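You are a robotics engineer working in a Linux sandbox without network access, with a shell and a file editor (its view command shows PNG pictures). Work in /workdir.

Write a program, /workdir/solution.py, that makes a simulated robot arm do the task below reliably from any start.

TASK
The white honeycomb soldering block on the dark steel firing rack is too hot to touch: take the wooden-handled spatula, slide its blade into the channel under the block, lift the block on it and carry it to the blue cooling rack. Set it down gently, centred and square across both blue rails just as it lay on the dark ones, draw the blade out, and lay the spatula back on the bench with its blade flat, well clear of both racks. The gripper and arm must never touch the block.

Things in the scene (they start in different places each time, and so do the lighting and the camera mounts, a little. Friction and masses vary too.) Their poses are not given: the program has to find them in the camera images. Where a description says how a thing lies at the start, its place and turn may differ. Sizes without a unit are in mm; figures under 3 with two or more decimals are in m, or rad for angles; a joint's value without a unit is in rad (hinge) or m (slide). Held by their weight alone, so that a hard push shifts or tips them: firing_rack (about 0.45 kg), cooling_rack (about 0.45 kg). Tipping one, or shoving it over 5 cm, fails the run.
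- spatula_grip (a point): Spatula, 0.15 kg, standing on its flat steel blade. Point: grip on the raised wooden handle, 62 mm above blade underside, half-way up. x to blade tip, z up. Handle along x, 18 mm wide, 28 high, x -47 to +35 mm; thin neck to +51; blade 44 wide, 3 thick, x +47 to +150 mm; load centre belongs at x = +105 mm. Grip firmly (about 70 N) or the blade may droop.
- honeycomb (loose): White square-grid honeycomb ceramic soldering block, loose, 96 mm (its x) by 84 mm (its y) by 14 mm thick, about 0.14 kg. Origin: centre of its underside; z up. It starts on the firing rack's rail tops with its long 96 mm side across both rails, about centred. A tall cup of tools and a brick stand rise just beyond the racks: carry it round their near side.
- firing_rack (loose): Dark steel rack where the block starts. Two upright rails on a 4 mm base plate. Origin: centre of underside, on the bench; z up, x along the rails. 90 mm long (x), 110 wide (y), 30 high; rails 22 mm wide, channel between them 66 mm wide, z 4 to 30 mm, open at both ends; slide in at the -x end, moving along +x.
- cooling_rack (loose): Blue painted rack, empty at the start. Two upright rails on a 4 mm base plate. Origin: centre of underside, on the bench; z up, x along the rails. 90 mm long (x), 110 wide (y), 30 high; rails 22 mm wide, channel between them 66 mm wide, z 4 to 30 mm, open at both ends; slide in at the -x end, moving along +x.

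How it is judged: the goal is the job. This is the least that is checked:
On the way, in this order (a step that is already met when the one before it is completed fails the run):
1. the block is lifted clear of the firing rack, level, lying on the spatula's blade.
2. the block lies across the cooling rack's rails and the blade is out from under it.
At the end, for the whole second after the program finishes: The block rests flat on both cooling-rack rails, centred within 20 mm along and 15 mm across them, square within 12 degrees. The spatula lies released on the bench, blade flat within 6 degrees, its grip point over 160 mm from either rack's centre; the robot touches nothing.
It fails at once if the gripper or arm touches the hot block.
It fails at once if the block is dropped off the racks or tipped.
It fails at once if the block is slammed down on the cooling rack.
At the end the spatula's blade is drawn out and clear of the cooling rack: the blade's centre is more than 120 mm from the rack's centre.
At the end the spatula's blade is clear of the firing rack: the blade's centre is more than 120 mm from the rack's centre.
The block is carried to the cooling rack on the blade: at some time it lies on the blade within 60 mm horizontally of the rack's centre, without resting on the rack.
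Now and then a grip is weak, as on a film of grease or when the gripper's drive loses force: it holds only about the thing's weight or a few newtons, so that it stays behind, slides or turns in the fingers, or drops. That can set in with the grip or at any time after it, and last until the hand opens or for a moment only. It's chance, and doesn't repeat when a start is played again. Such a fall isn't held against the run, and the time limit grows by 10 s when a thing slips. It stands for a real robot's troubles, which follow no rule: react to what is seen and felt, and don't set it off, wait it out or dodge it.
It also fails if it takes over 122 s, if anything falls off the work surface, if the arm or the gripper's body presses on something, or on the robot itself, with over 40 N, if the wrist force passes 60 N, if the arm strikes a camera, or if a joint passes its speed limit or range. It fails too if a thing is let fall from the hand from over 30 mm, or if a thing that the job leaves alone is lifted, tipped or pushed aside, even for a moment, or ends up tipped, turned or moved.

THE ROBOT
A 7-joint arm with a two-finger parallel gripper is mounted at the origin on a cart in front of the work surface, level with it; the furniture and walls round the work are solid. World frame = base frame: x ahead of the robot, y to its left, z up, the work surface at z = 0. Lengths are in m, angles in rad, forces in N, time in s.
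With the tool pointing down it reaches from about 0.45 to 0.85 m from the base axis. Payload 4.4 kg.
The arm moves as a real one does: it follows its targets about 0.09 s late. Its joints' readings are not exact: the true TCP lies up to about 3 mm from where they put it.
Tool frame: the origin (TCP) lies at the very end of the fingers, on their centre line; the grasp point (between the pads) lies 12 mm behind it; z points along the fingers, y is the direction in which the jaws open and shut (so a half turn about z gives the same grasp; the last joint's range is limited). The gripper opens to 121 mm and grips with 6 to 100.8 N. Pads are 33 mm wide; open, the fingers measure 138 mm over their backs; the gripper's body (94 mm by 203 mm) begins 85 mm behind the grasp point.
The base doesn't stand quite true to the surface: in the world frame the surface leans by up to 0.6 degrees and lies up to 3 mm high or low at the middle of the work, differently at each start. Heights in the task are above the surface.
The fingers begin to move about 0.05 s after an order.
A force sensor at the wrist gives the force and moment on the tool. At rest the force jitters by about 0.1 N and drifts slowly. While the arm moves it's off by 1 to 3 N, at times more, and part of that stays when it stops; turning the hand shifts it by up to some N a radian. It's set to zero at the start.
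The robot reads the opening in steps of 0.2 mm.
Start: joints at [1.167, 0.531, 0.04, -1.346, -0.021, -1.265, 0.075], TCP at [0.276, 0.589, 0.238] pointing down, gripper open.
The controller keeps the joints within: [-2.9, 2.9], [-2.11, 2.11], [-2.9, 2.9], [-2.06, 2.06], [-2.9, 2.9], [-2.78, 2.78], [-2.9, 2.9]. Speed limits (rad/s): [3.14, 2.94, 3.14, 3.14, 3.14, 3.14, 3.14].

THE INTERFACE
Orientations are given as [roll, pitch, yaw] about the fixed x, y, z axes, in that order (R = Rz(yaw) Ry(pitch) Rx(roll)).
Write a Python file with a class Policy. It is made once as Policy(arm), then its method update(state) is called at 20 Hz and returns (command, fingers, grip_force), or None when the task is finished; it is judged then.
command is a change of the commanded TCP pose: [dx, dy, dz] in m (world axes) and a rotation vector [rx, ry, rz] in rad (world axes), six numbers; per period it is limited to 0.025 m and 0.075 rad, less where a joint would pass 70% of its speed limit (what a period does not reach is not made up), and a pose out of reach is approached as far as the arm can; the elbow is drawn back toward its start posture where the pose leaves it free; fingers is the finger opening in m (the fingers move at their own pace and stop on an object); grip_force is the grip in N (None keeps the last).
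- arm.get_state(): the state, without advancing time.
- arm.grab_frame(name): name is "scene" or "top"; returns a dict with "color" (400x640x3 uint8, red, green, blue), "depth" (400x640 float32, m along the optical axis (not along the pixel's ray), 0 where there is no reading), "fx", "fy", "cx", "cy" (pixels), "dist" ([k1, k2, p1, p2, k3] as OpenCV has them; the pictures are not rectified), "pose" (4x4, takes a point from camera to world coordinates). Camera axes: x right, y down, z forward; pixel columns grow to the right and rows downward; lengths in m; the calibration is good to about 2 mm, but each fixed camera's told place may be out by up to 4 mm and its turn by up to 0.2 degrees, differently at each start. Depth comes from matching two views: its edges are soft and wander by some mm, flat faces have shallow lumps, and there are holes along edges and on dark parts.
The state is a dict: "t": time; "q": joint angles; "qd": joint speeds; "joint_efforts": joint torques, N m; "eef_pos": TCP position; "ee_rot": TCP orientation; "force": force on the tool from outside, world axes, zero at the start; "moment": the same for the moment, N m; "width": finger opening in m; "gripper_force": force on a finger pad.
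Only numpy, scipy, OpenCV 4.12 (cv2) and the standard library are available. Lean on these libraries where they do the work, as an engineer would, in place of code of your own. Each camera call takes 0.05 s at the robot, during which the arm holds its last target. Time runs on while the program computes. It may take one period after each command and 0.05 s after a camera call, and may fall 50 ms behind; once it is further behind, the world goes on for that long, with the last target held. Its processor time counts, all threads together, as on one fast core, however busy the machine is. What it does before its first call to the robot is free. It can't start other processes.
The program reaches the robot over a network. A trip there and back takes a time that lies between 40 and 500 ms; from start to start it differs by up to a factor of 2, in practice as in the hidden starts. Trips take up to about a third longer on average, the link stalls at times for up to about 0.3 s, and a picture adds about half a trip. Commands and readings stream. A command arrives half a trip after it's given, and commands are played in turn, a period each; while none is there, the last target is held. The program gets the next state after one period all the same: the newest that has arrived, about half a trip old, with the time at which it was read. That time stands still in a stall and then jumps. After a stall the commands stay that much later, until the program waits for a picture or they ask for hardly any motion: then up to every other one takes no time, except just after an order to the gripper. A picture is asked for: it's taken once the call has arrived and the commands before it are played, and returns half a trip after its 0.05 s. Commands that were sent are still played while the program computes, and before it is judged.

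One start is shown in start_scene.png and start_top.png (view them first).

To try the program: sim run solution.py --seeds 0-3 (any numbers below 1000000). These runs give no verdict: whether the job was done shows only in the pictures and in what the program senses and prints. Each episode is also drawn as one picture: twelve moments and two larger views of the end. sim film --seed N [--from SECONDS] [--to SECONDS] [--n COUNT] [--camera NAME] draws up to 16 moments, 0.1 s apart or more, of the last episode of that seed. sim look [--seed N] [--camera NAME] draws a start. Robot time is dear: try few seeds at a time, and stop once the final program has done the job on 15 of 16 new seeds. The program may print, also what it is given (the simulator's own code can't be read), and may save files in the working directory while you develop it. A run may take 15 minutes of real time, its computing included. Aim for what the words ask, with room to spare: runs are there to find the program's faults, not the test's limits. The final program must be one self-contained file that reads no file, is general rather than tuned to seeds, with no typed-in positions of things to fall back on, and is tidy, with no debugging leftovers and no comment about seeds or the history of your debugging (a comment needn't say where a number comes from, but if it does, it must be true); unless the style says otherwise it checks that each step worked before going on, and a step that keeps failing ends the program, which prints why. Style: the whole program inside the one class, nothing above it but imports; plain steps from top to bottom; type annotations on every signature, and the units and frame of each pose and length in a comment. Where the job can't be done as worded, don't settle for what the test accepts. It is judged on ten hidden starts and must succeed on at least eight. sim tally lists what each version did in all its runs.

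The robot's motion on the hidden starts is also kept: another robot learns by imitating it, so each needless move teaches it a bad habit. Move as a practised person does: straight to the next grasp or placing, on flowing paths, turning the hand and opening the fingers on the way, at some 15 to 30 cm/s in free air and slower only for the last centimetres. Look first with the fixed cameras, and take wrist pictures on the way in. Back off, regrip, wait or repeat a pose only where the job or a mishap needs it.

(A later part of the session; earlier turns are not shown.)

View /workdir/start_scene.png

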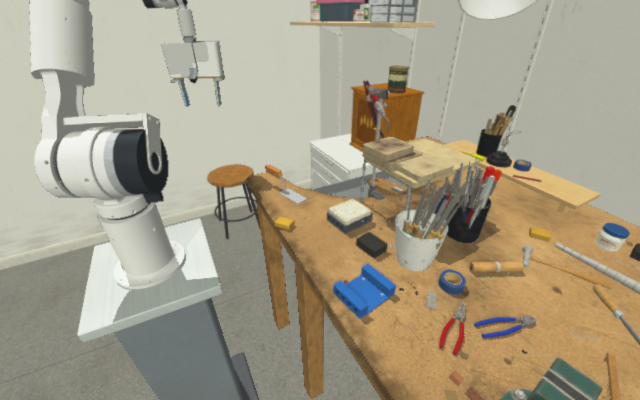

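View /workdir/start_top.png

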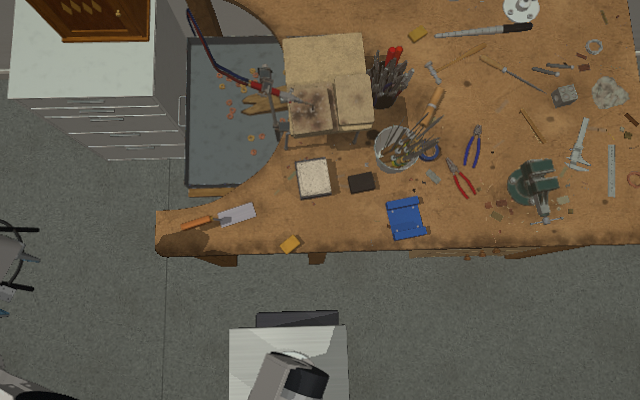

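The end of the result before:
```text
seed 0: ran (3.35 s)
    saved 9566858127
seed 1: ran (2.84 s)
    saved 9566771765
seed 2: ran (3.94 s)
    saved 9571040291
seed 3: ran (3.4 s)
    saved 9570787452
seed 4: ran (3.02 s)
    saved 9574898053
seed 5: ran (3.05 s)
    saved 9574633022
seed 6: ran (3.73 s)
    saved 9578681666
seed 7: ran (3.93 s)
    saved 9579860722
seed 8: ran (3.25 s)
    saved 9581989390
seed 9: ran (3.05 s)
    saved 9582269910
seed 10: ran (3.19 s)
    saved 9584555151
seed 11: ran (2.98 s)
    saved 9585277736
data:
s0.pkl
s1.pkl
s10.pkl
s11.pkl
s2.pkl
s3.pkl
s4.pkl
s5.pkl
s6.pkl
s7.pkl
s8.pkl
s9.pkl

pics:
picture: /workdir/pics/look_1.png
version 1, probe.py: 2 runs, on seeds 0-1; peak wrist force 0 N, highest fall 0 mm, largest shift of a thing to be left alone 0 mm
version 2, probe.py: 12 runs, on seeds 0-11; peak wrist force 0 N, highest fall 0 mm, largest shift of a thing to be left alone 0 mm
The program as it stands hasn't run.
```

```bash
cd /workdir; cat > viz.py <<'E'
import pickle,numpy as np,cv2
def load(s): return pickle.load(open(f'data/s{s}.pkl','rb'))
def cloud(f):
    h,w=f['depth'].shape
    u,v=np.meshgrid(np.arange(w),np.arange(h))
    K=np.array([[f['fx'],0,f['cx']],[0,f['fy'],f['cy']],[0,0,1]])
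    r=cv2.undistortPoints(np.stack([u,v],-1).reshape(-1,1,2).astype(np.float64),K,np.array(f['dist'])).reshape(h,w,2)
    p=np.dstack([r,np.ones((h,w))])*f['depth'][...,None]
    return p@f['pose'][:3,:3].T+f['pose'][:3,3]
if __name__=='__main__':
    T=[];S=[]
    for s in range(12):
        st,fr=load(s)
        T.append(cv2.resize(fr['top'][0]['color'][100:290,130:480],None,fx=1.8,fy=1.8,interpolation=cv2.INTER_CUBIC))
        S.append(cv2.resize(fr['scene'][0]['color'][140:340,200:500],None,fx=2,fy=2,interpolation=cv2.INTER_CUBIC))
    for n,L in(('t',T),('s',S)):
        cv2.imwrite(f'pics/all_{n}.png',np.vstack([np.hstack(L[i:i+3]) for i in range(0,12,3)])[...,::-1])
E
python3 viz.py
```

View /workdir/pics/all_t.png

View /workdir/pics/all_s.png

View /workdir/pics/look_1.png

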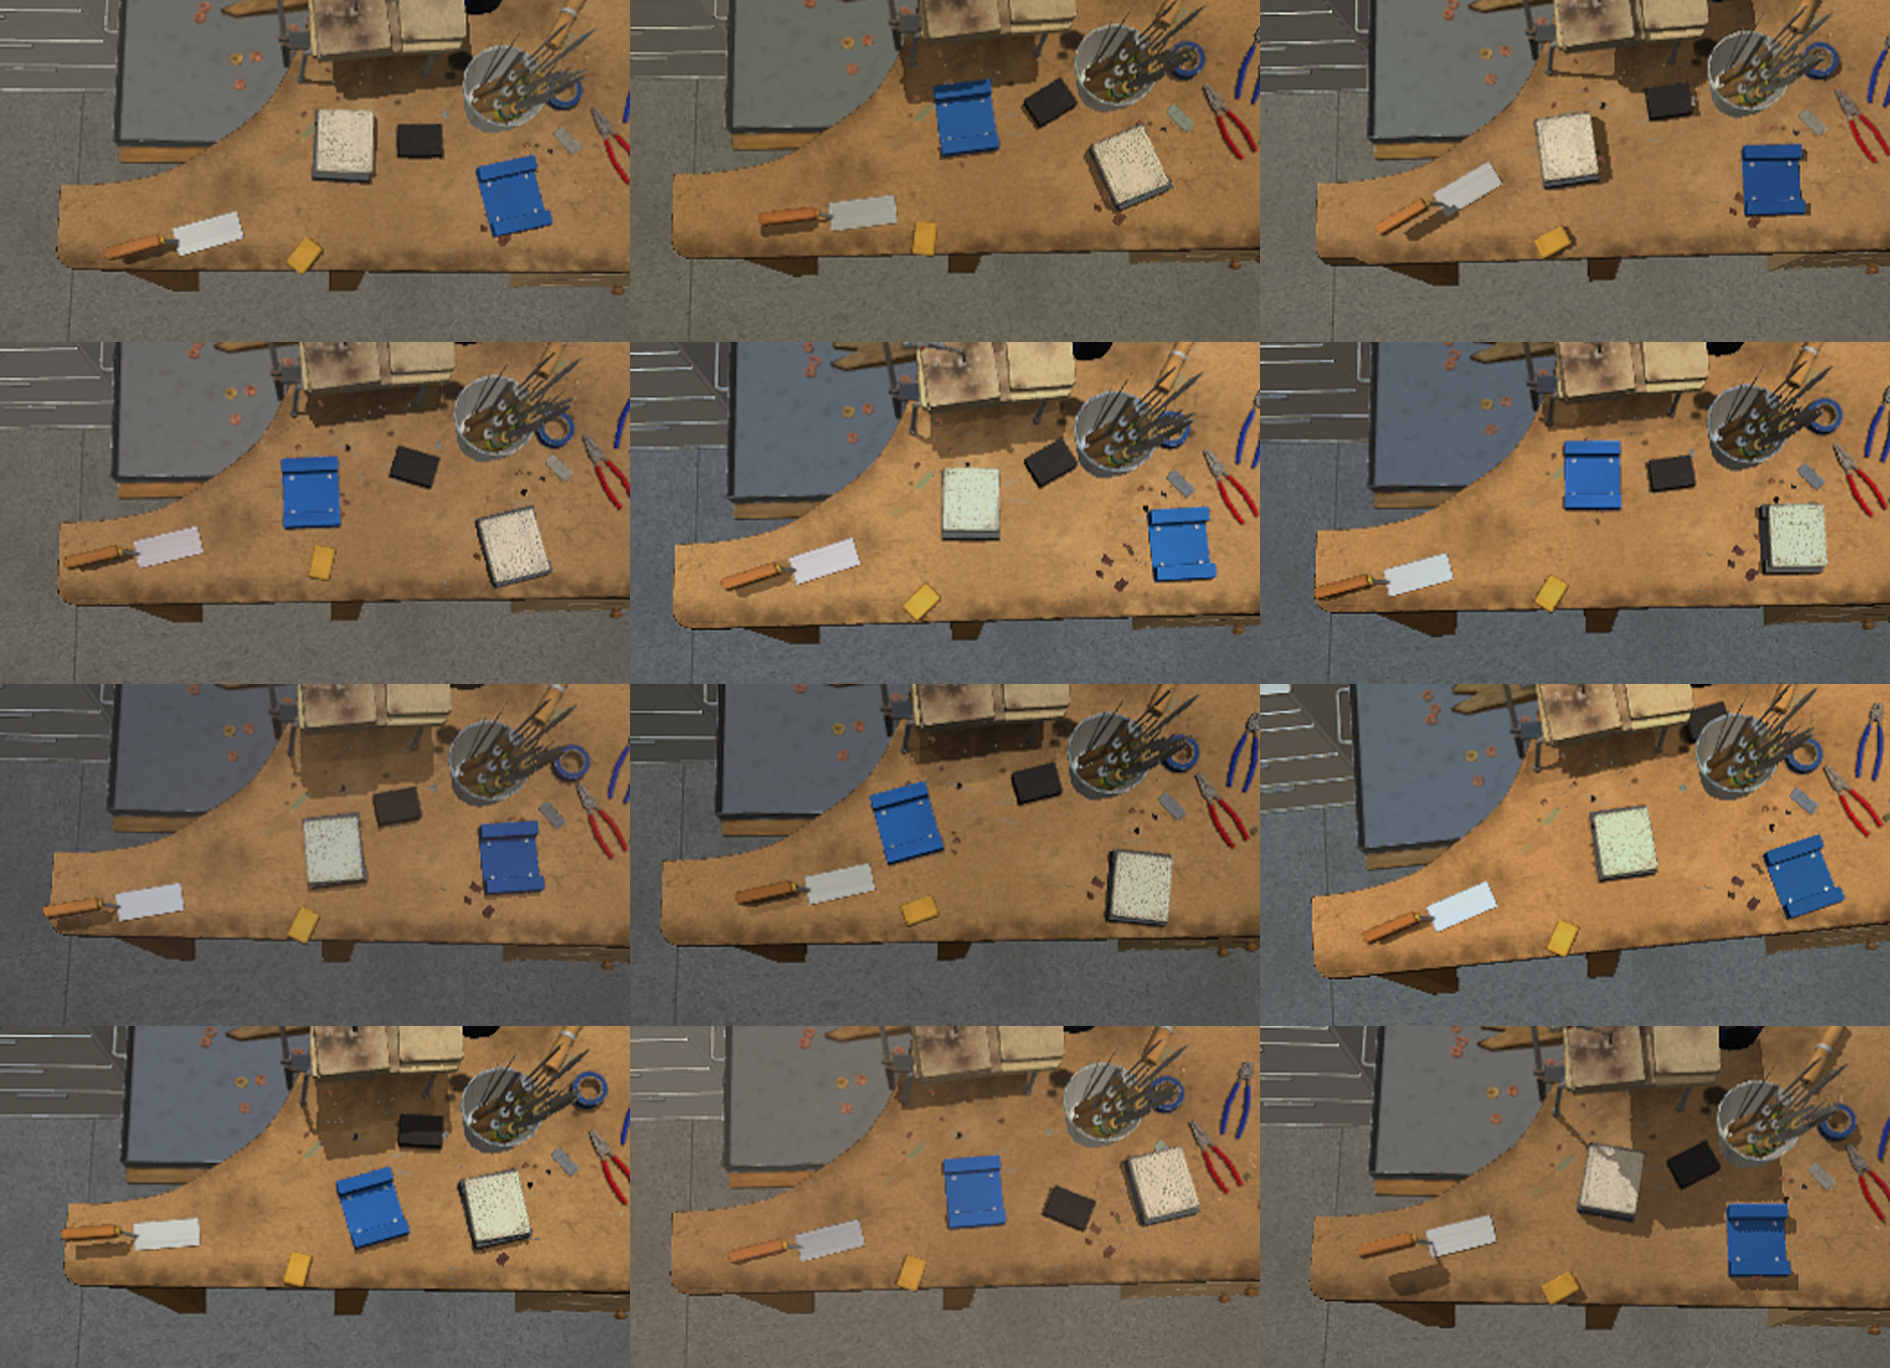

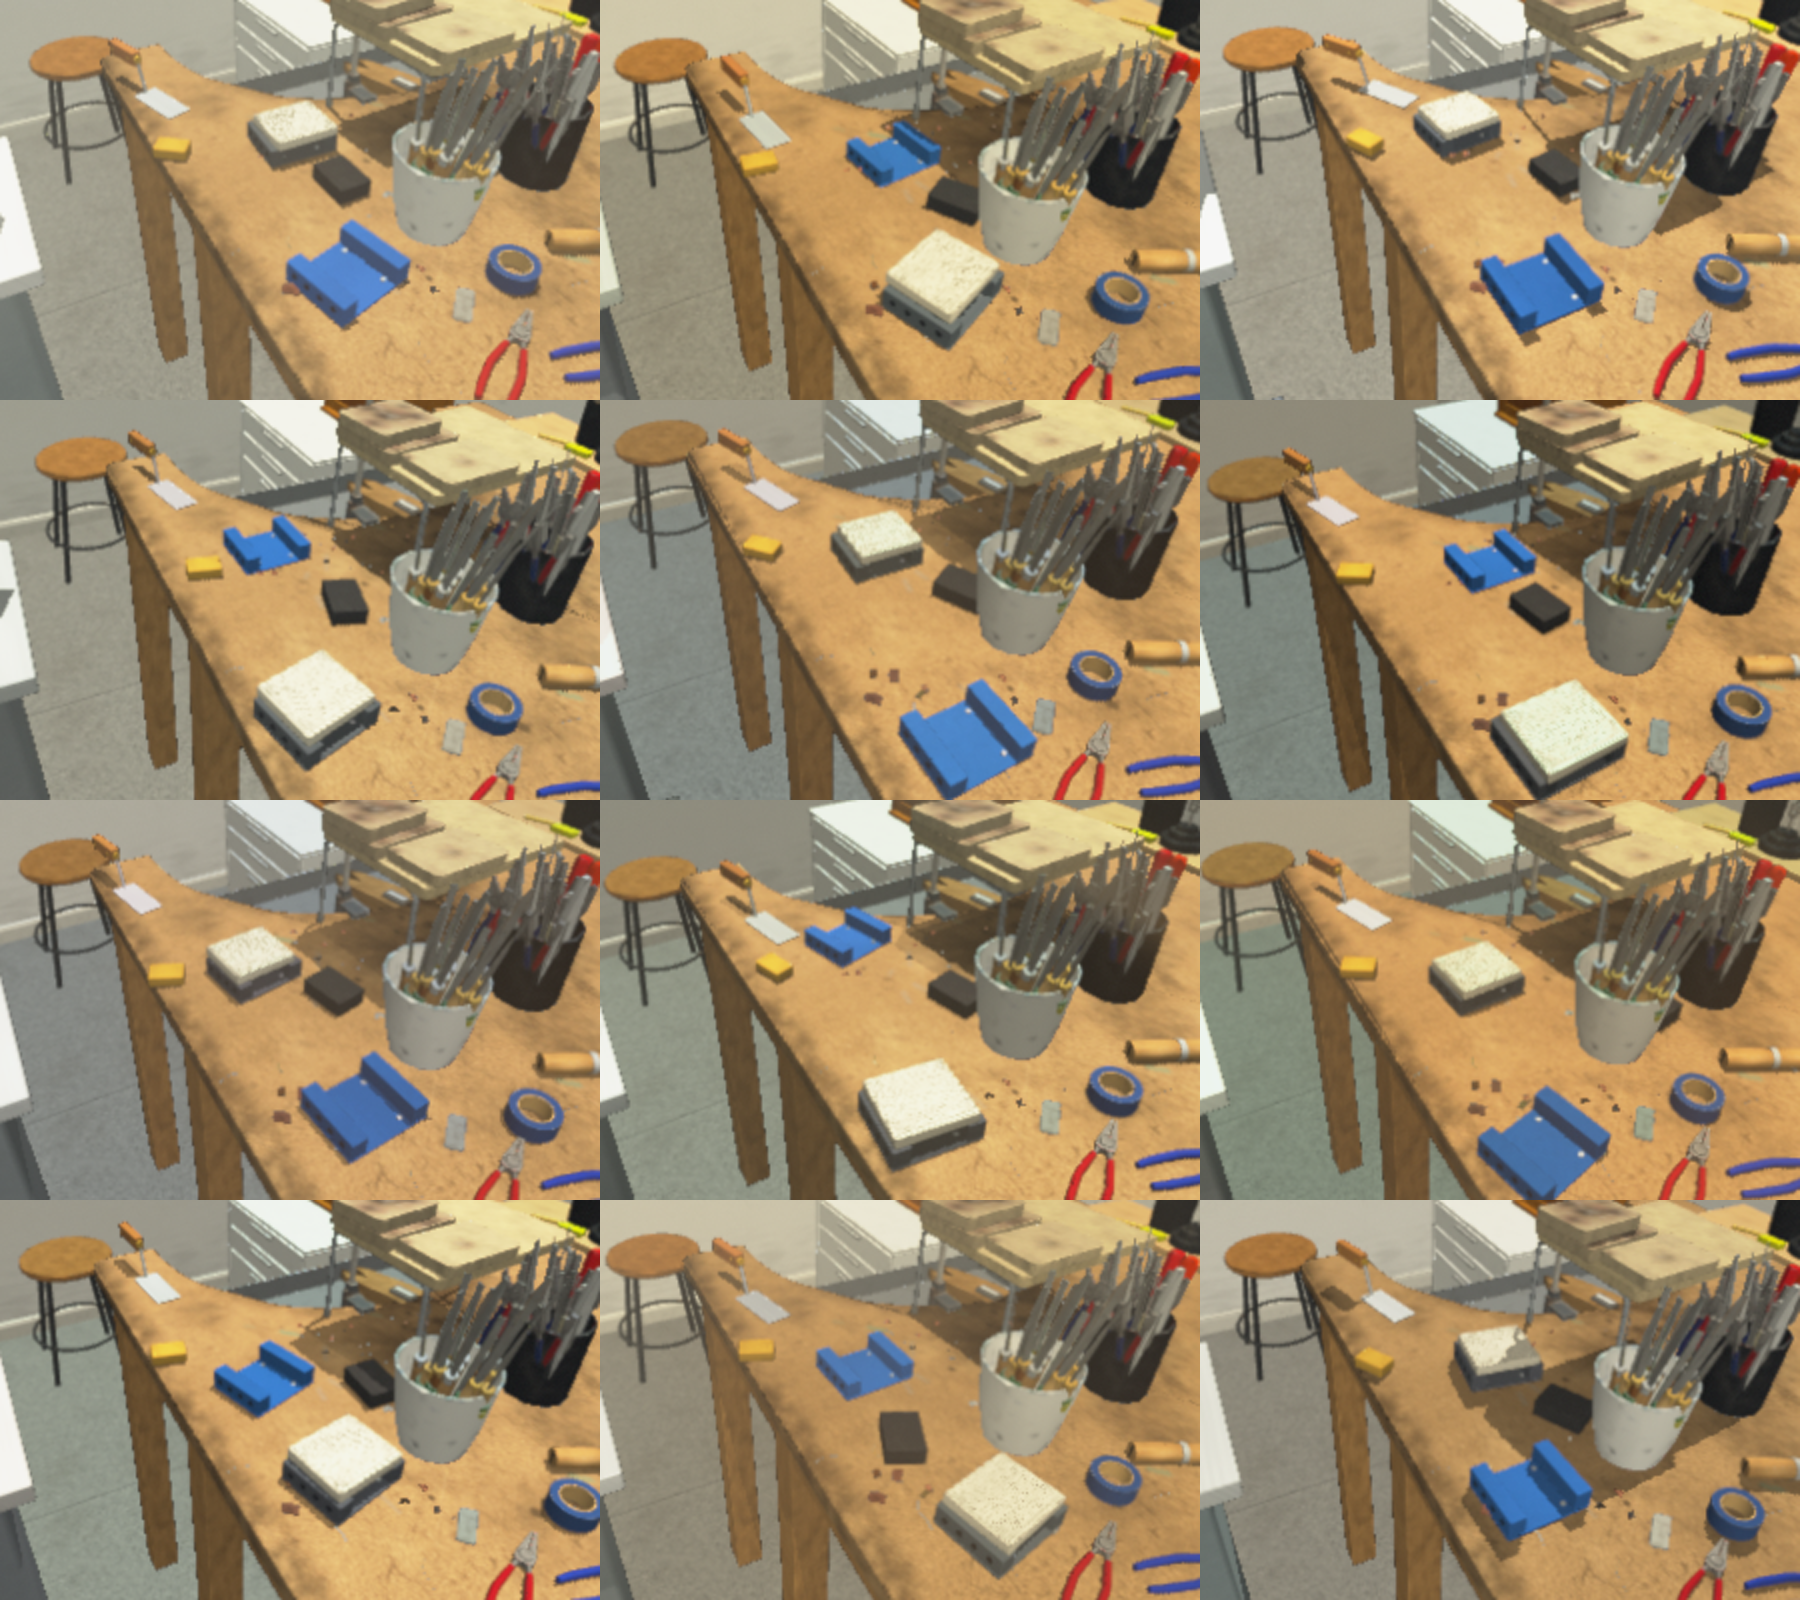

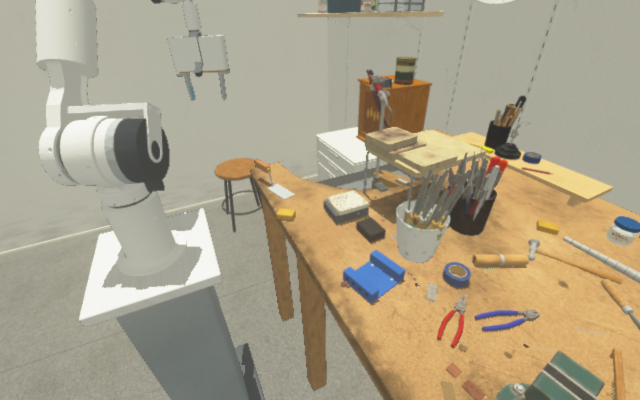

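```bash
cd /workdir; cat > hm.py <<'E'
from viz import *
import sys
def plane(P,ok):
    m=ok&(abs(P[...,2])<0.02)&(P[...,0]>0.3)&(P[...,0]<0.9)&(abs(P[...,1])<0.6)
    p=P[m]; A=np.c_[p[:,:2],np.ones(len(p))]; k=np.ones(len(p),bool)
    for th in (0.008,0.005,0.003,0.003):
        c=np.linalg.lstsq(A[k],p[k,2],rcond=None)[0]; r=p[:,2]-A@c; k=abs(r)<th
    return c,r[k].std()
def grid(P,ok,val,res=0.002):
    i=((0.85-P[...,0])/res).astype(int); j=((0.6-P[...,1])/res).astype(int)
    H,W=int(0.6/res),int(1.1/res)
    m=ok&(i>=0)&(i<H)&(j>=0)&(j<W)&(P[...,2]>-0.03)
    o=np.argsort(P[...,2][m]); g=np.zeros((H,W,3),np.uint8); g[i[m][o],j[m][o]]=val[m][o]
    return g
if __name__=='__main__':
  out=[]
  for s in range(12):
    st,fr=load(s); row=[]
    for n in('top','scene'):
        f=fr[n][0];P=cloud(f);ok=f['depth']>0
        c,sd=plane(P,ok); print(s,n,np.round([c[0]*57.3,c[1]*57.3,(c[0]*.55+c[2])*1e3,sd*1e3],2), 'rep',np.std((fr[n][0]['depth']-fr[n][1]['depth'])[(abs(P[...,2])<.005)&ok&(abs(fr[n][0]['depth']-fr[n][1]['depth'])<.02)]))
        h=P[...,2]-P[...,:2]@c[:2]-c[2]
        col=cv2.applyColorMap(np.clip((h+.01)/.09*255,0,255).astype(np.uint8),cv2.COLORMAP_TURBO); col[~ok]=0
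        if s in(0,1,3):
            cr=col[100:290,130:480] if n=='top' else col[140:330,180:530]
            row.append(cv2.resize(cr,None,fx=2.7,fy=2.7,interpolation=cv2.INTER_NEAREST))
    if row: out.append(np.hstack(row))
  cv2.imwrite('pics/hm.png',np.vstack(out))
E
python3 hm.py
```

View /workdir/pics/hm.png

```text
0 top [-0.03  0.32  1.85  1.64] rep 0.0042861165
0 scene [-0.13  0.46  7.6   1.28] rep 0.002171075
1 top [-0.41  0.06 -2.16  1.65] rep 0.0043071746
1 scene [-0.41  0.07 -0.34  1.31] rep 0.002263382
2 top [0.32 0.5  0.56 1.66] rep 0.004487752
2 scene [ 0.17  0.5  -1.07  1.31] rep 0.0025740499
3 top [ 0.57 -0.01 -2.68  1.65] rep 0.00437042
3 scene [ 0.65 -0.03 -3.93  1.31] rep 0.0023373668
4 top [-0.45 -0.17 -3.35  1.65] rep 0.0042742374
4 scene [-0.41 -0.2   2.45  1.33] rep 0.0023706474
5 top [ 0.08  0.54 -2.37  1.65] rep 0.004705709
5 scene [-0.05  0.33 -2.68  1.31] rep 0.0026383342
6 top [-0.32 -0.06  7.96  1.65] rep 0.004262635
6 scene [-0.33  0.    3.39  1.34] rep 0.0022506404
7 top [0.54 0.58 0.1  1.65] rep 0.0043947604
7 scene [0.27 0.43 1.64 1.33] rep 0.0023702092
8 top [-0.22 -0.06 -2.11  1.64] rep 0.004329531
8 scene [-0.06 -0.23 -3.79  1.36] rep 0.002308331
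9 top [-0.21 -0.22 -0.98  1.66] rep 0.004329024
9 scene [-0.31 -0.13  0.59  1.31] rep 0.0022445032
10 top [-0.3   0.4   0.59  1.65] rep 0.004563129
10 scene [-0.31  0.22  2.06  1.32] rep 0.002280623
11 top [ 0.21 -0.2  -4.52  1.65] rep 0.0043026647
11 scene [ 0.07 -0.33 -4.65  1.32] rep 0.0022793664
```

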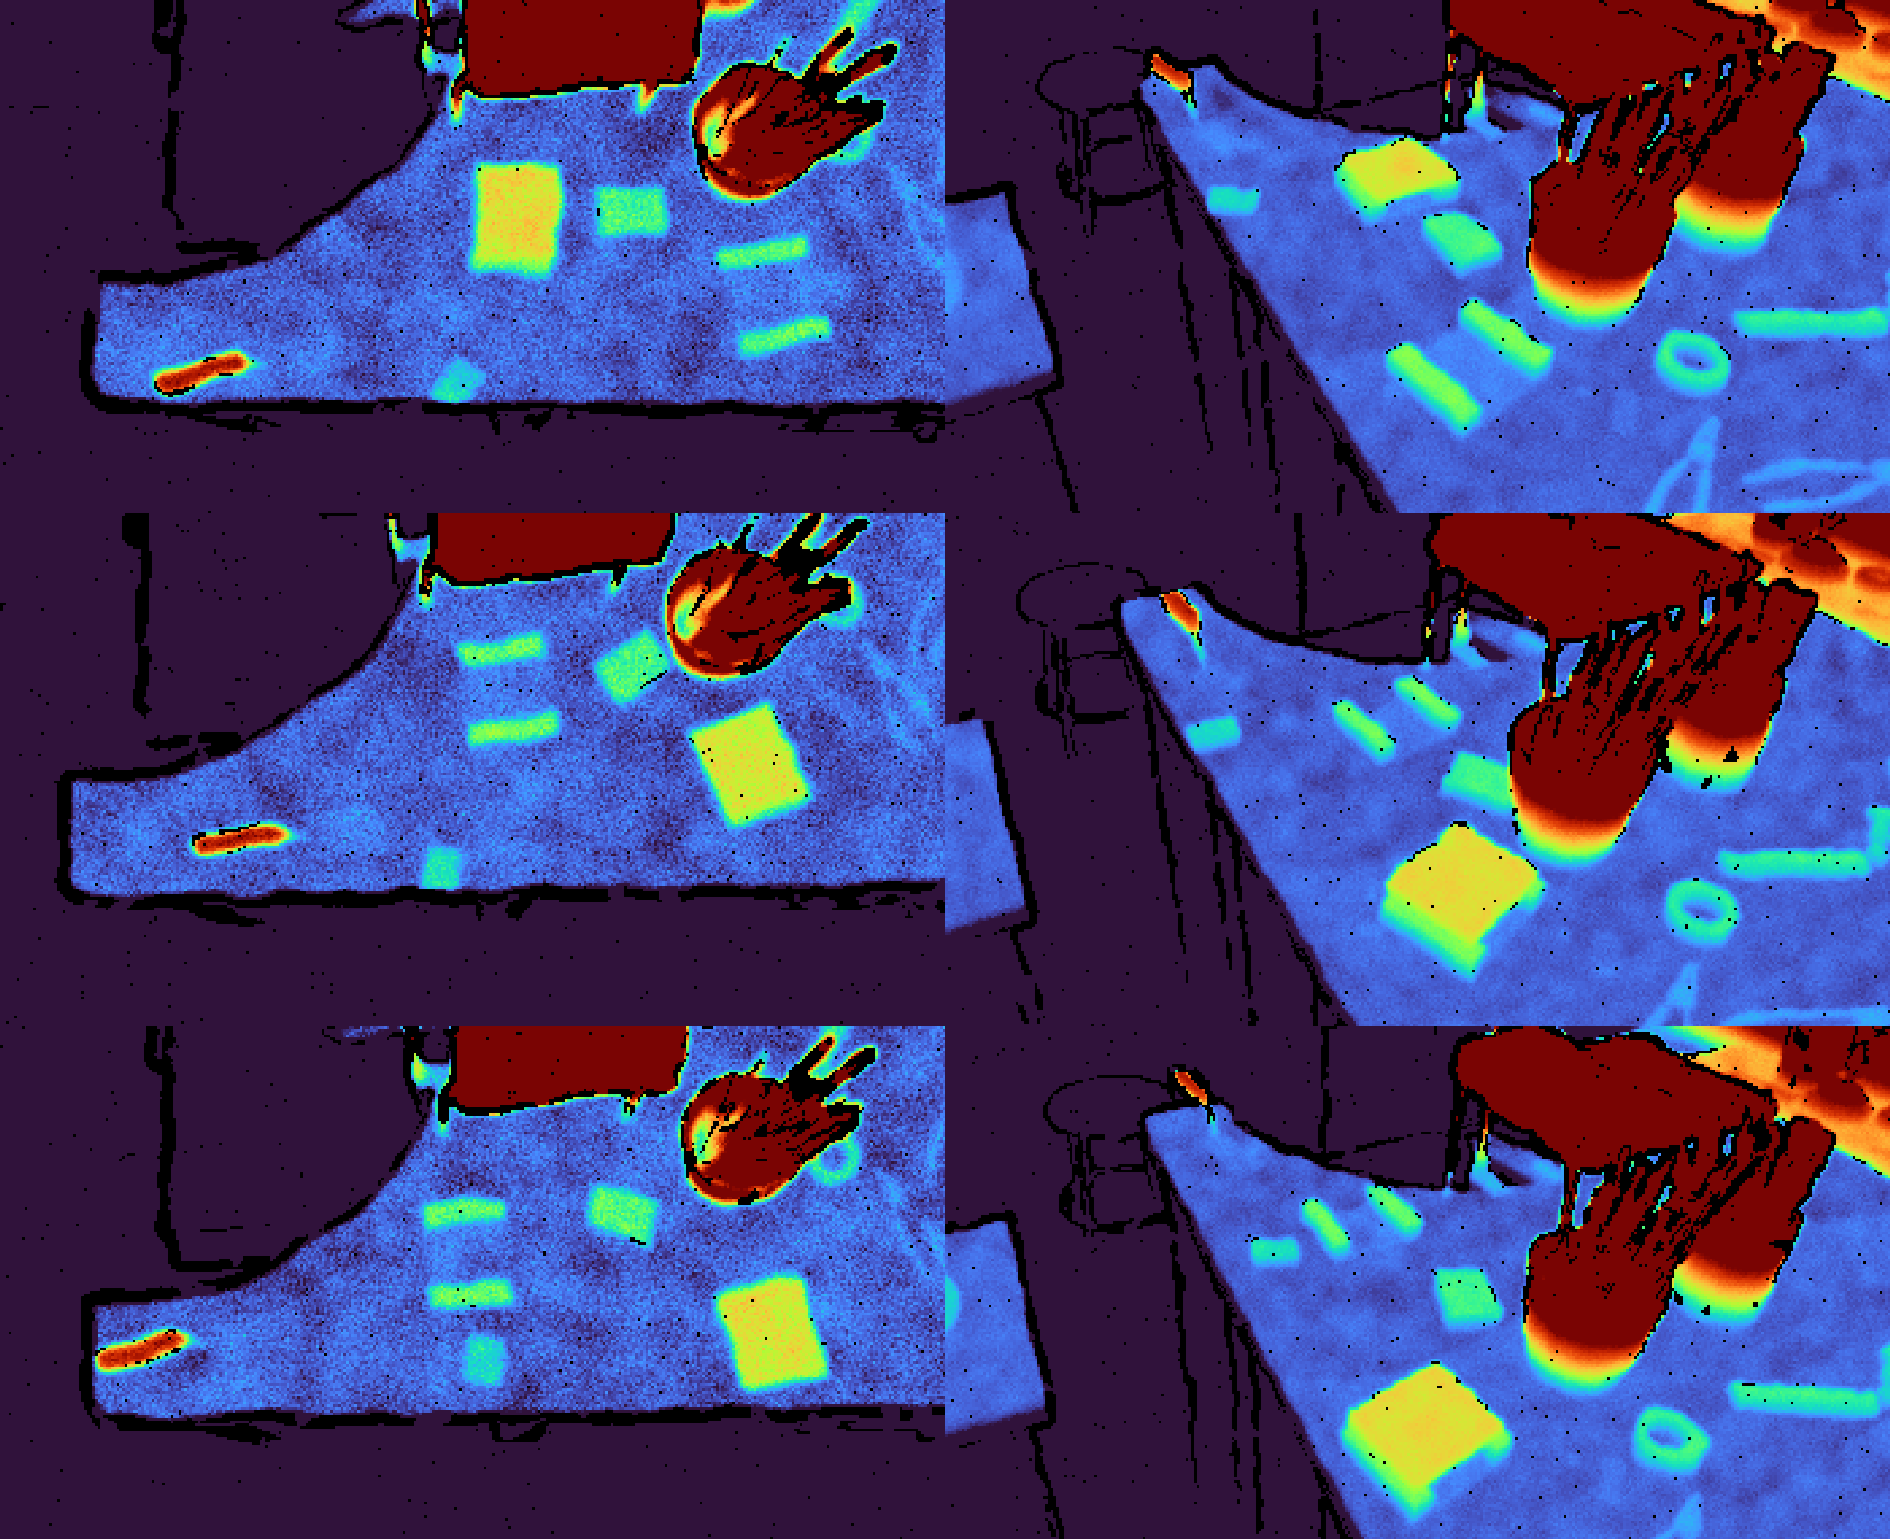

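```bash
cd /workdir; cat > ortho.py <<'E'
from hm import *
def proj(f,p):
    T=np.linalg.inv(f['pose']);K=np.array([[f['fx'],0,f['cx']],[0,f['fy'],f['cy']],[0,0,1]])
    return cv2.projectPoints(p.reshape(-1,3)@T[:3,:3].T+T[:3,3],np.zeros(3),np.zeros(3),K,np.array(f['dist']))[0].reshape(*p.shape[:-1],2).astype(np.float32)
def ortho(f,c,h,res=.001,X=(.75,.3),Y=(.5,-.4)):
    x,y=np.meshgrid(np.arange(X[0],X[1],-res),np.arange(Y[0],Y[1],-res),indexing='ij')
    uv=proj(f,np.dstack([x,y,c[0]*x+c[1]*y+c[2]+h]))
    return cv2.remap(f['color'],uv[...,0],uv[...,1],cv2.INTER_CUBIC)
if __name__=='__main__':
  out=[]
  for s in (10,9,3,1,7,6):
    st,fr=load(s);f=fr['top'][0];P=cloud(f);c,_=plane(P,f['depth']>0)
    g=ortho(f,c,.025).copy()
    for x in np.arange(.3,.75,.1): cv2.line(g,(0,int((.75-x)*1e3)),(900,int((.75-x)*1e3)),(0,255,0),1); cv2.putText(g,f'{x:.1f}',(0,int((.75-x)*1e3)),0,.5,(255,255,0))
    for y in np.arange(-.4,.5,.1): cv2.line(g,(int((.5-y)*1e3),0),(int((.5-y)*1e3),450),(0,255,0),1); cv2.putText(g,f'{y:.1f}',(int((.5-y)*1e3),15),0,.5,(255,255,0))
    out.append(g)
  cv2.imwrite('pics/o.png',np.vstack([np.hstack(out[i:i+2]) for i in (0,2,4)])[...,::-1])
  st,fr=load(10)
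  rows=[]
  for n in ('top','scene'):
    f=fr[n][0];P=cloud(f);ok=f['depth']>0
    col=cv2.applyColorMap(np.clip(P[...,2]/.3*255,0,255).astype(np.uint8),cv2.COLORMAP_TURBO)
    rows.append(cv2.resize(grid(P,ok,col,0.004),None,fx=4,fy=4,interpolation=0))
    g=(f['color'].max(-1)<90)&ok&(P[...,2]>.015)&(P[...,2]<.04)&(abs(P[...,0]-.45)<.05)&(abs(P[...,1]+.1)<.05); print(np.percentile(P[g][:,2],[10,50,90]))
  cv2.imwrite('pics/h.png',np.vstack(rows))
E
python3 ortho.py
```

View /workdir/pics/o.png

View /workdir/pics/h.png

```text
[0.01543585 0.01912656 0.02323665]
[0.01793809 0.01864496 0.02079666]
```

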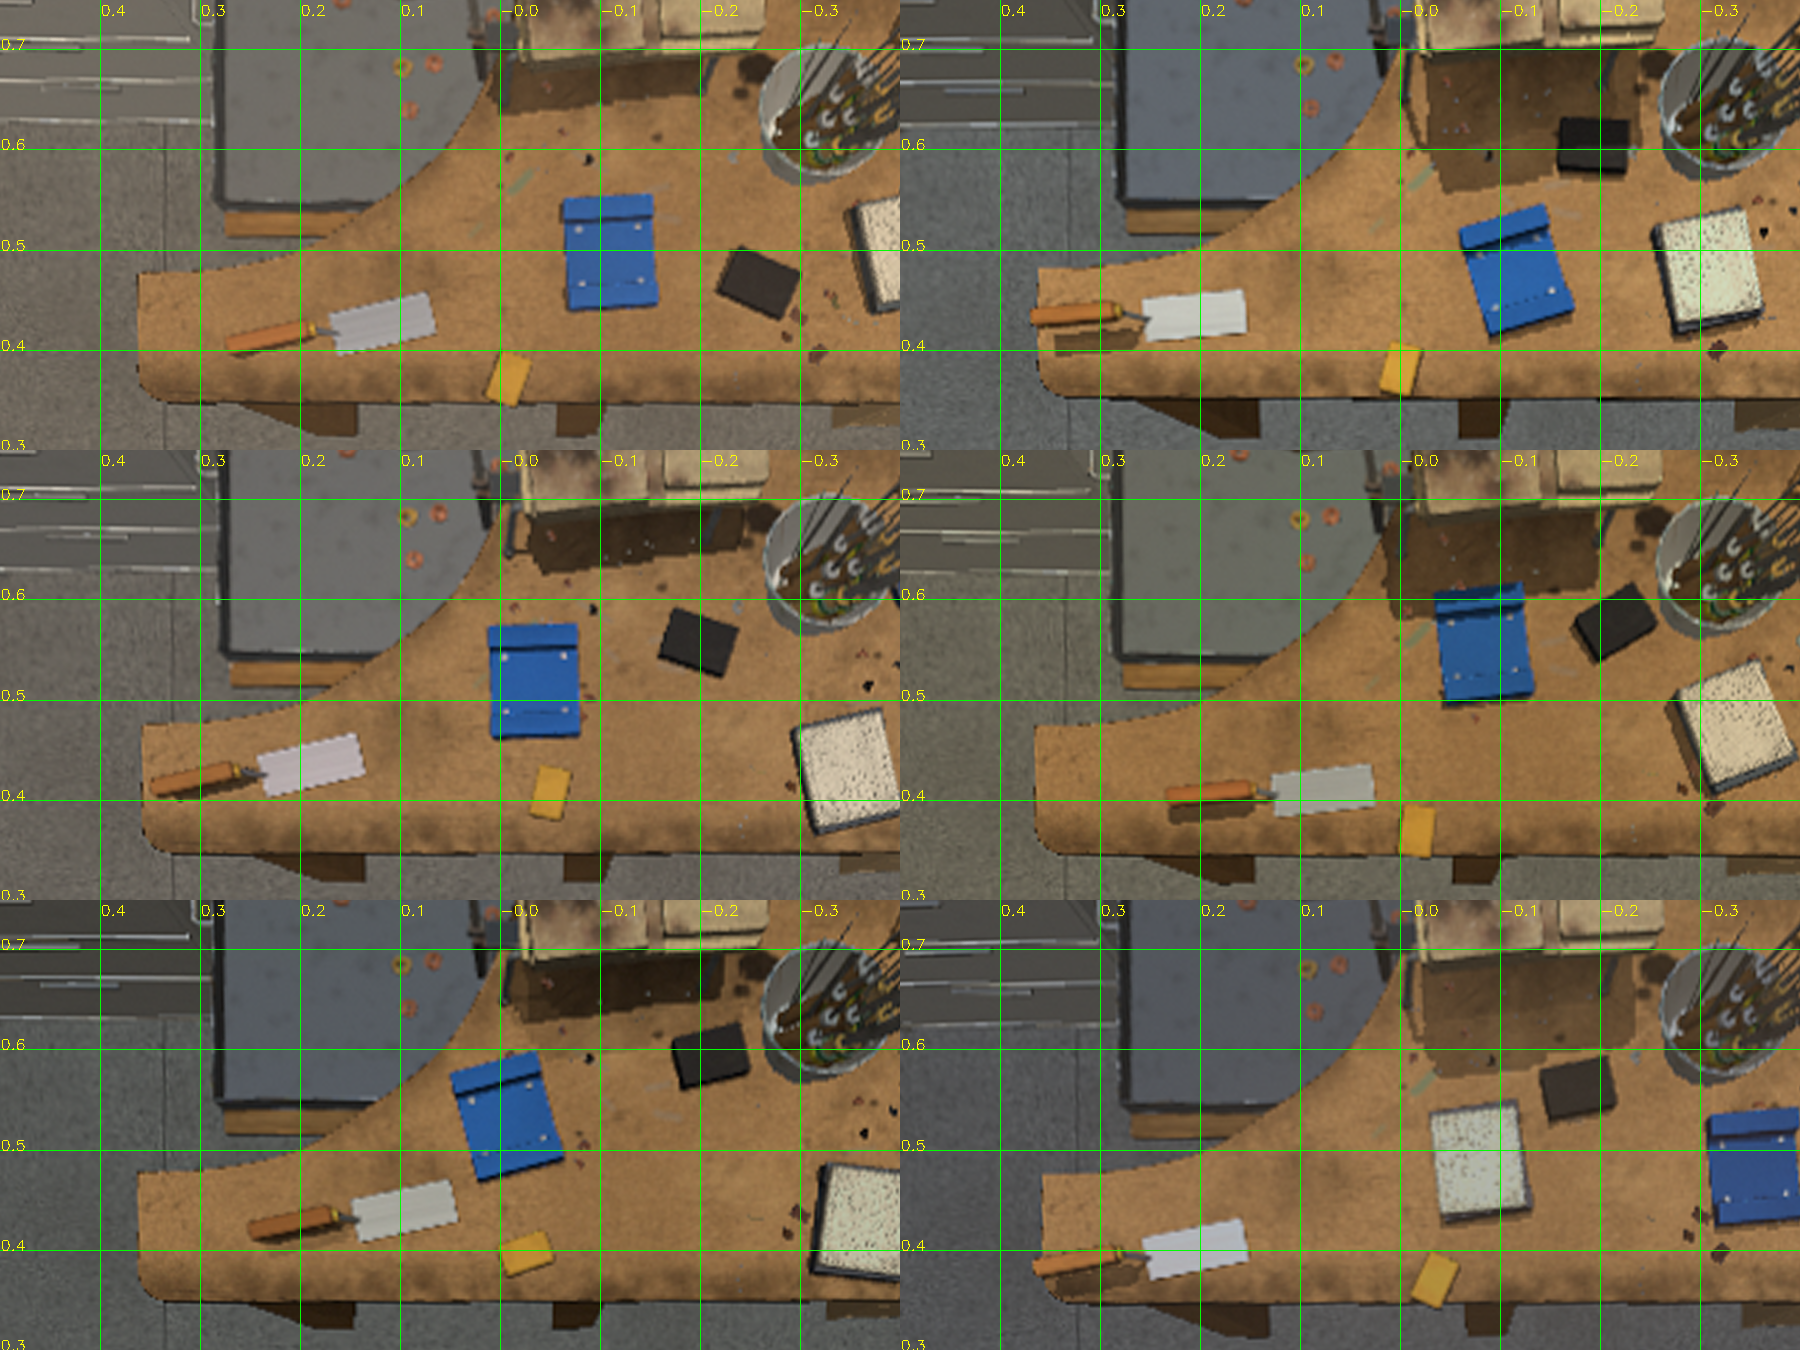

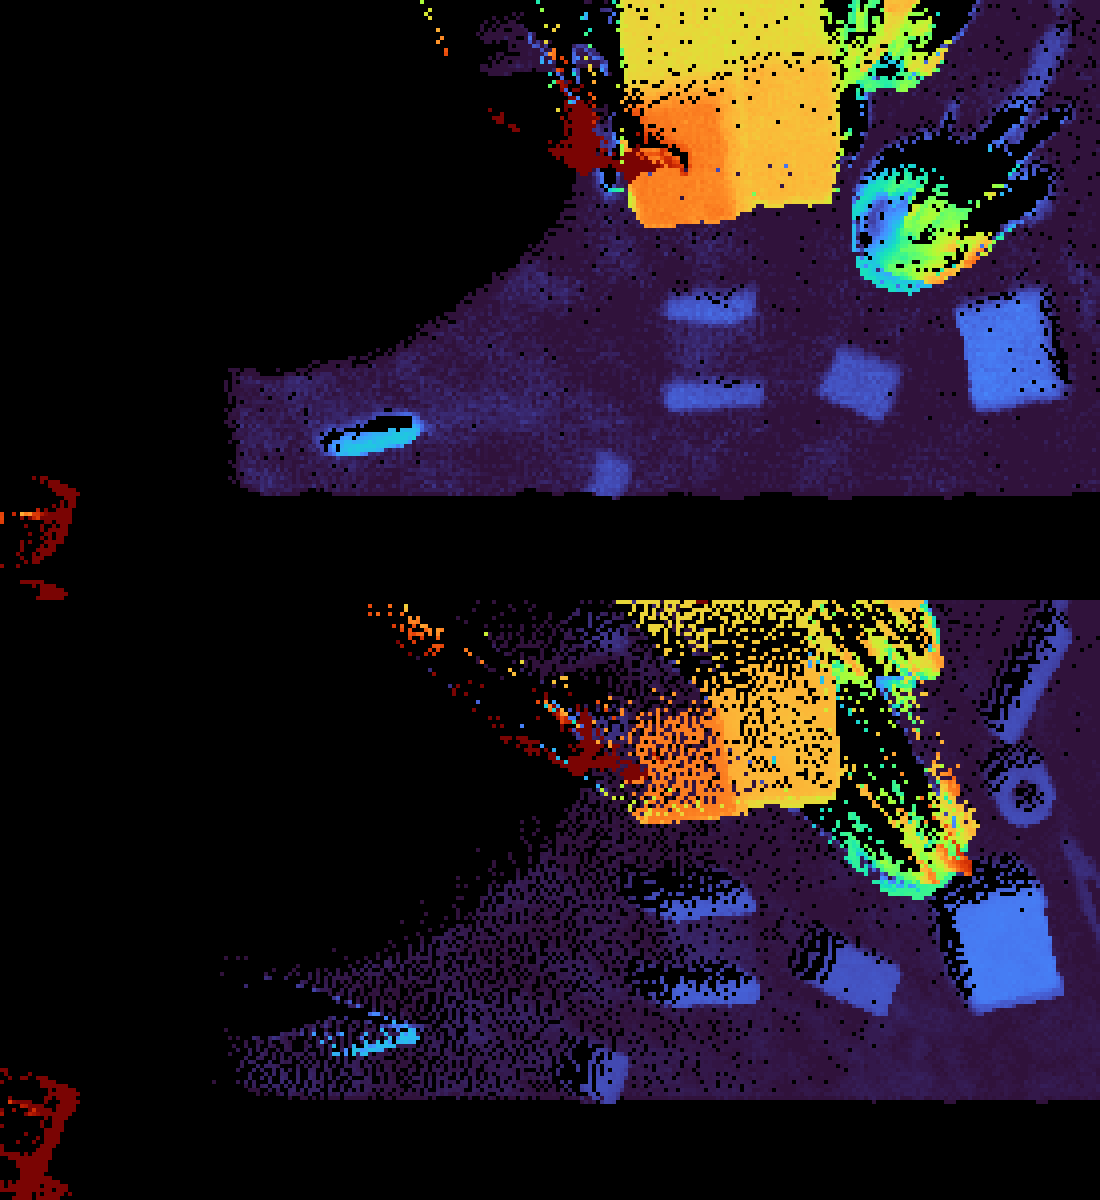

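```bash
cd /workdir; mkdir -p looks; time (for s in $(seq 12 71); do p=$(sim look --seed $s --camera top | sed 's/picture: //'); mv $p looks/$s.png; done); python3 - <<'E'
import cv2,numpy as np
for k,a in enumerate((12,42)):
    L=[]
    for s in range(a,a+30):
        im=cv2.imread(f'/workdir/looks/{s}.png')[110:270,145:465].copy(); im=cv2.resize(im,None,fx=1.2,fy=1.2,interpolation=cv2.INTER_CUBIC); cv2.putText(im,str(s),(5,20),0,.7,(0,255,255),2); L.append(im)
    cv2.imwrite(f'/workdir/pics/L{k}.png',np.vstack([np.hstack(L[i:i+5]) for i in range(0,30,5)]))
E
```

View /workdir/pics/L0.png

View /workdir/pics/L1.png

```text

real	2m40.783s
user	0m2.306s
sys	0m0.644s
```

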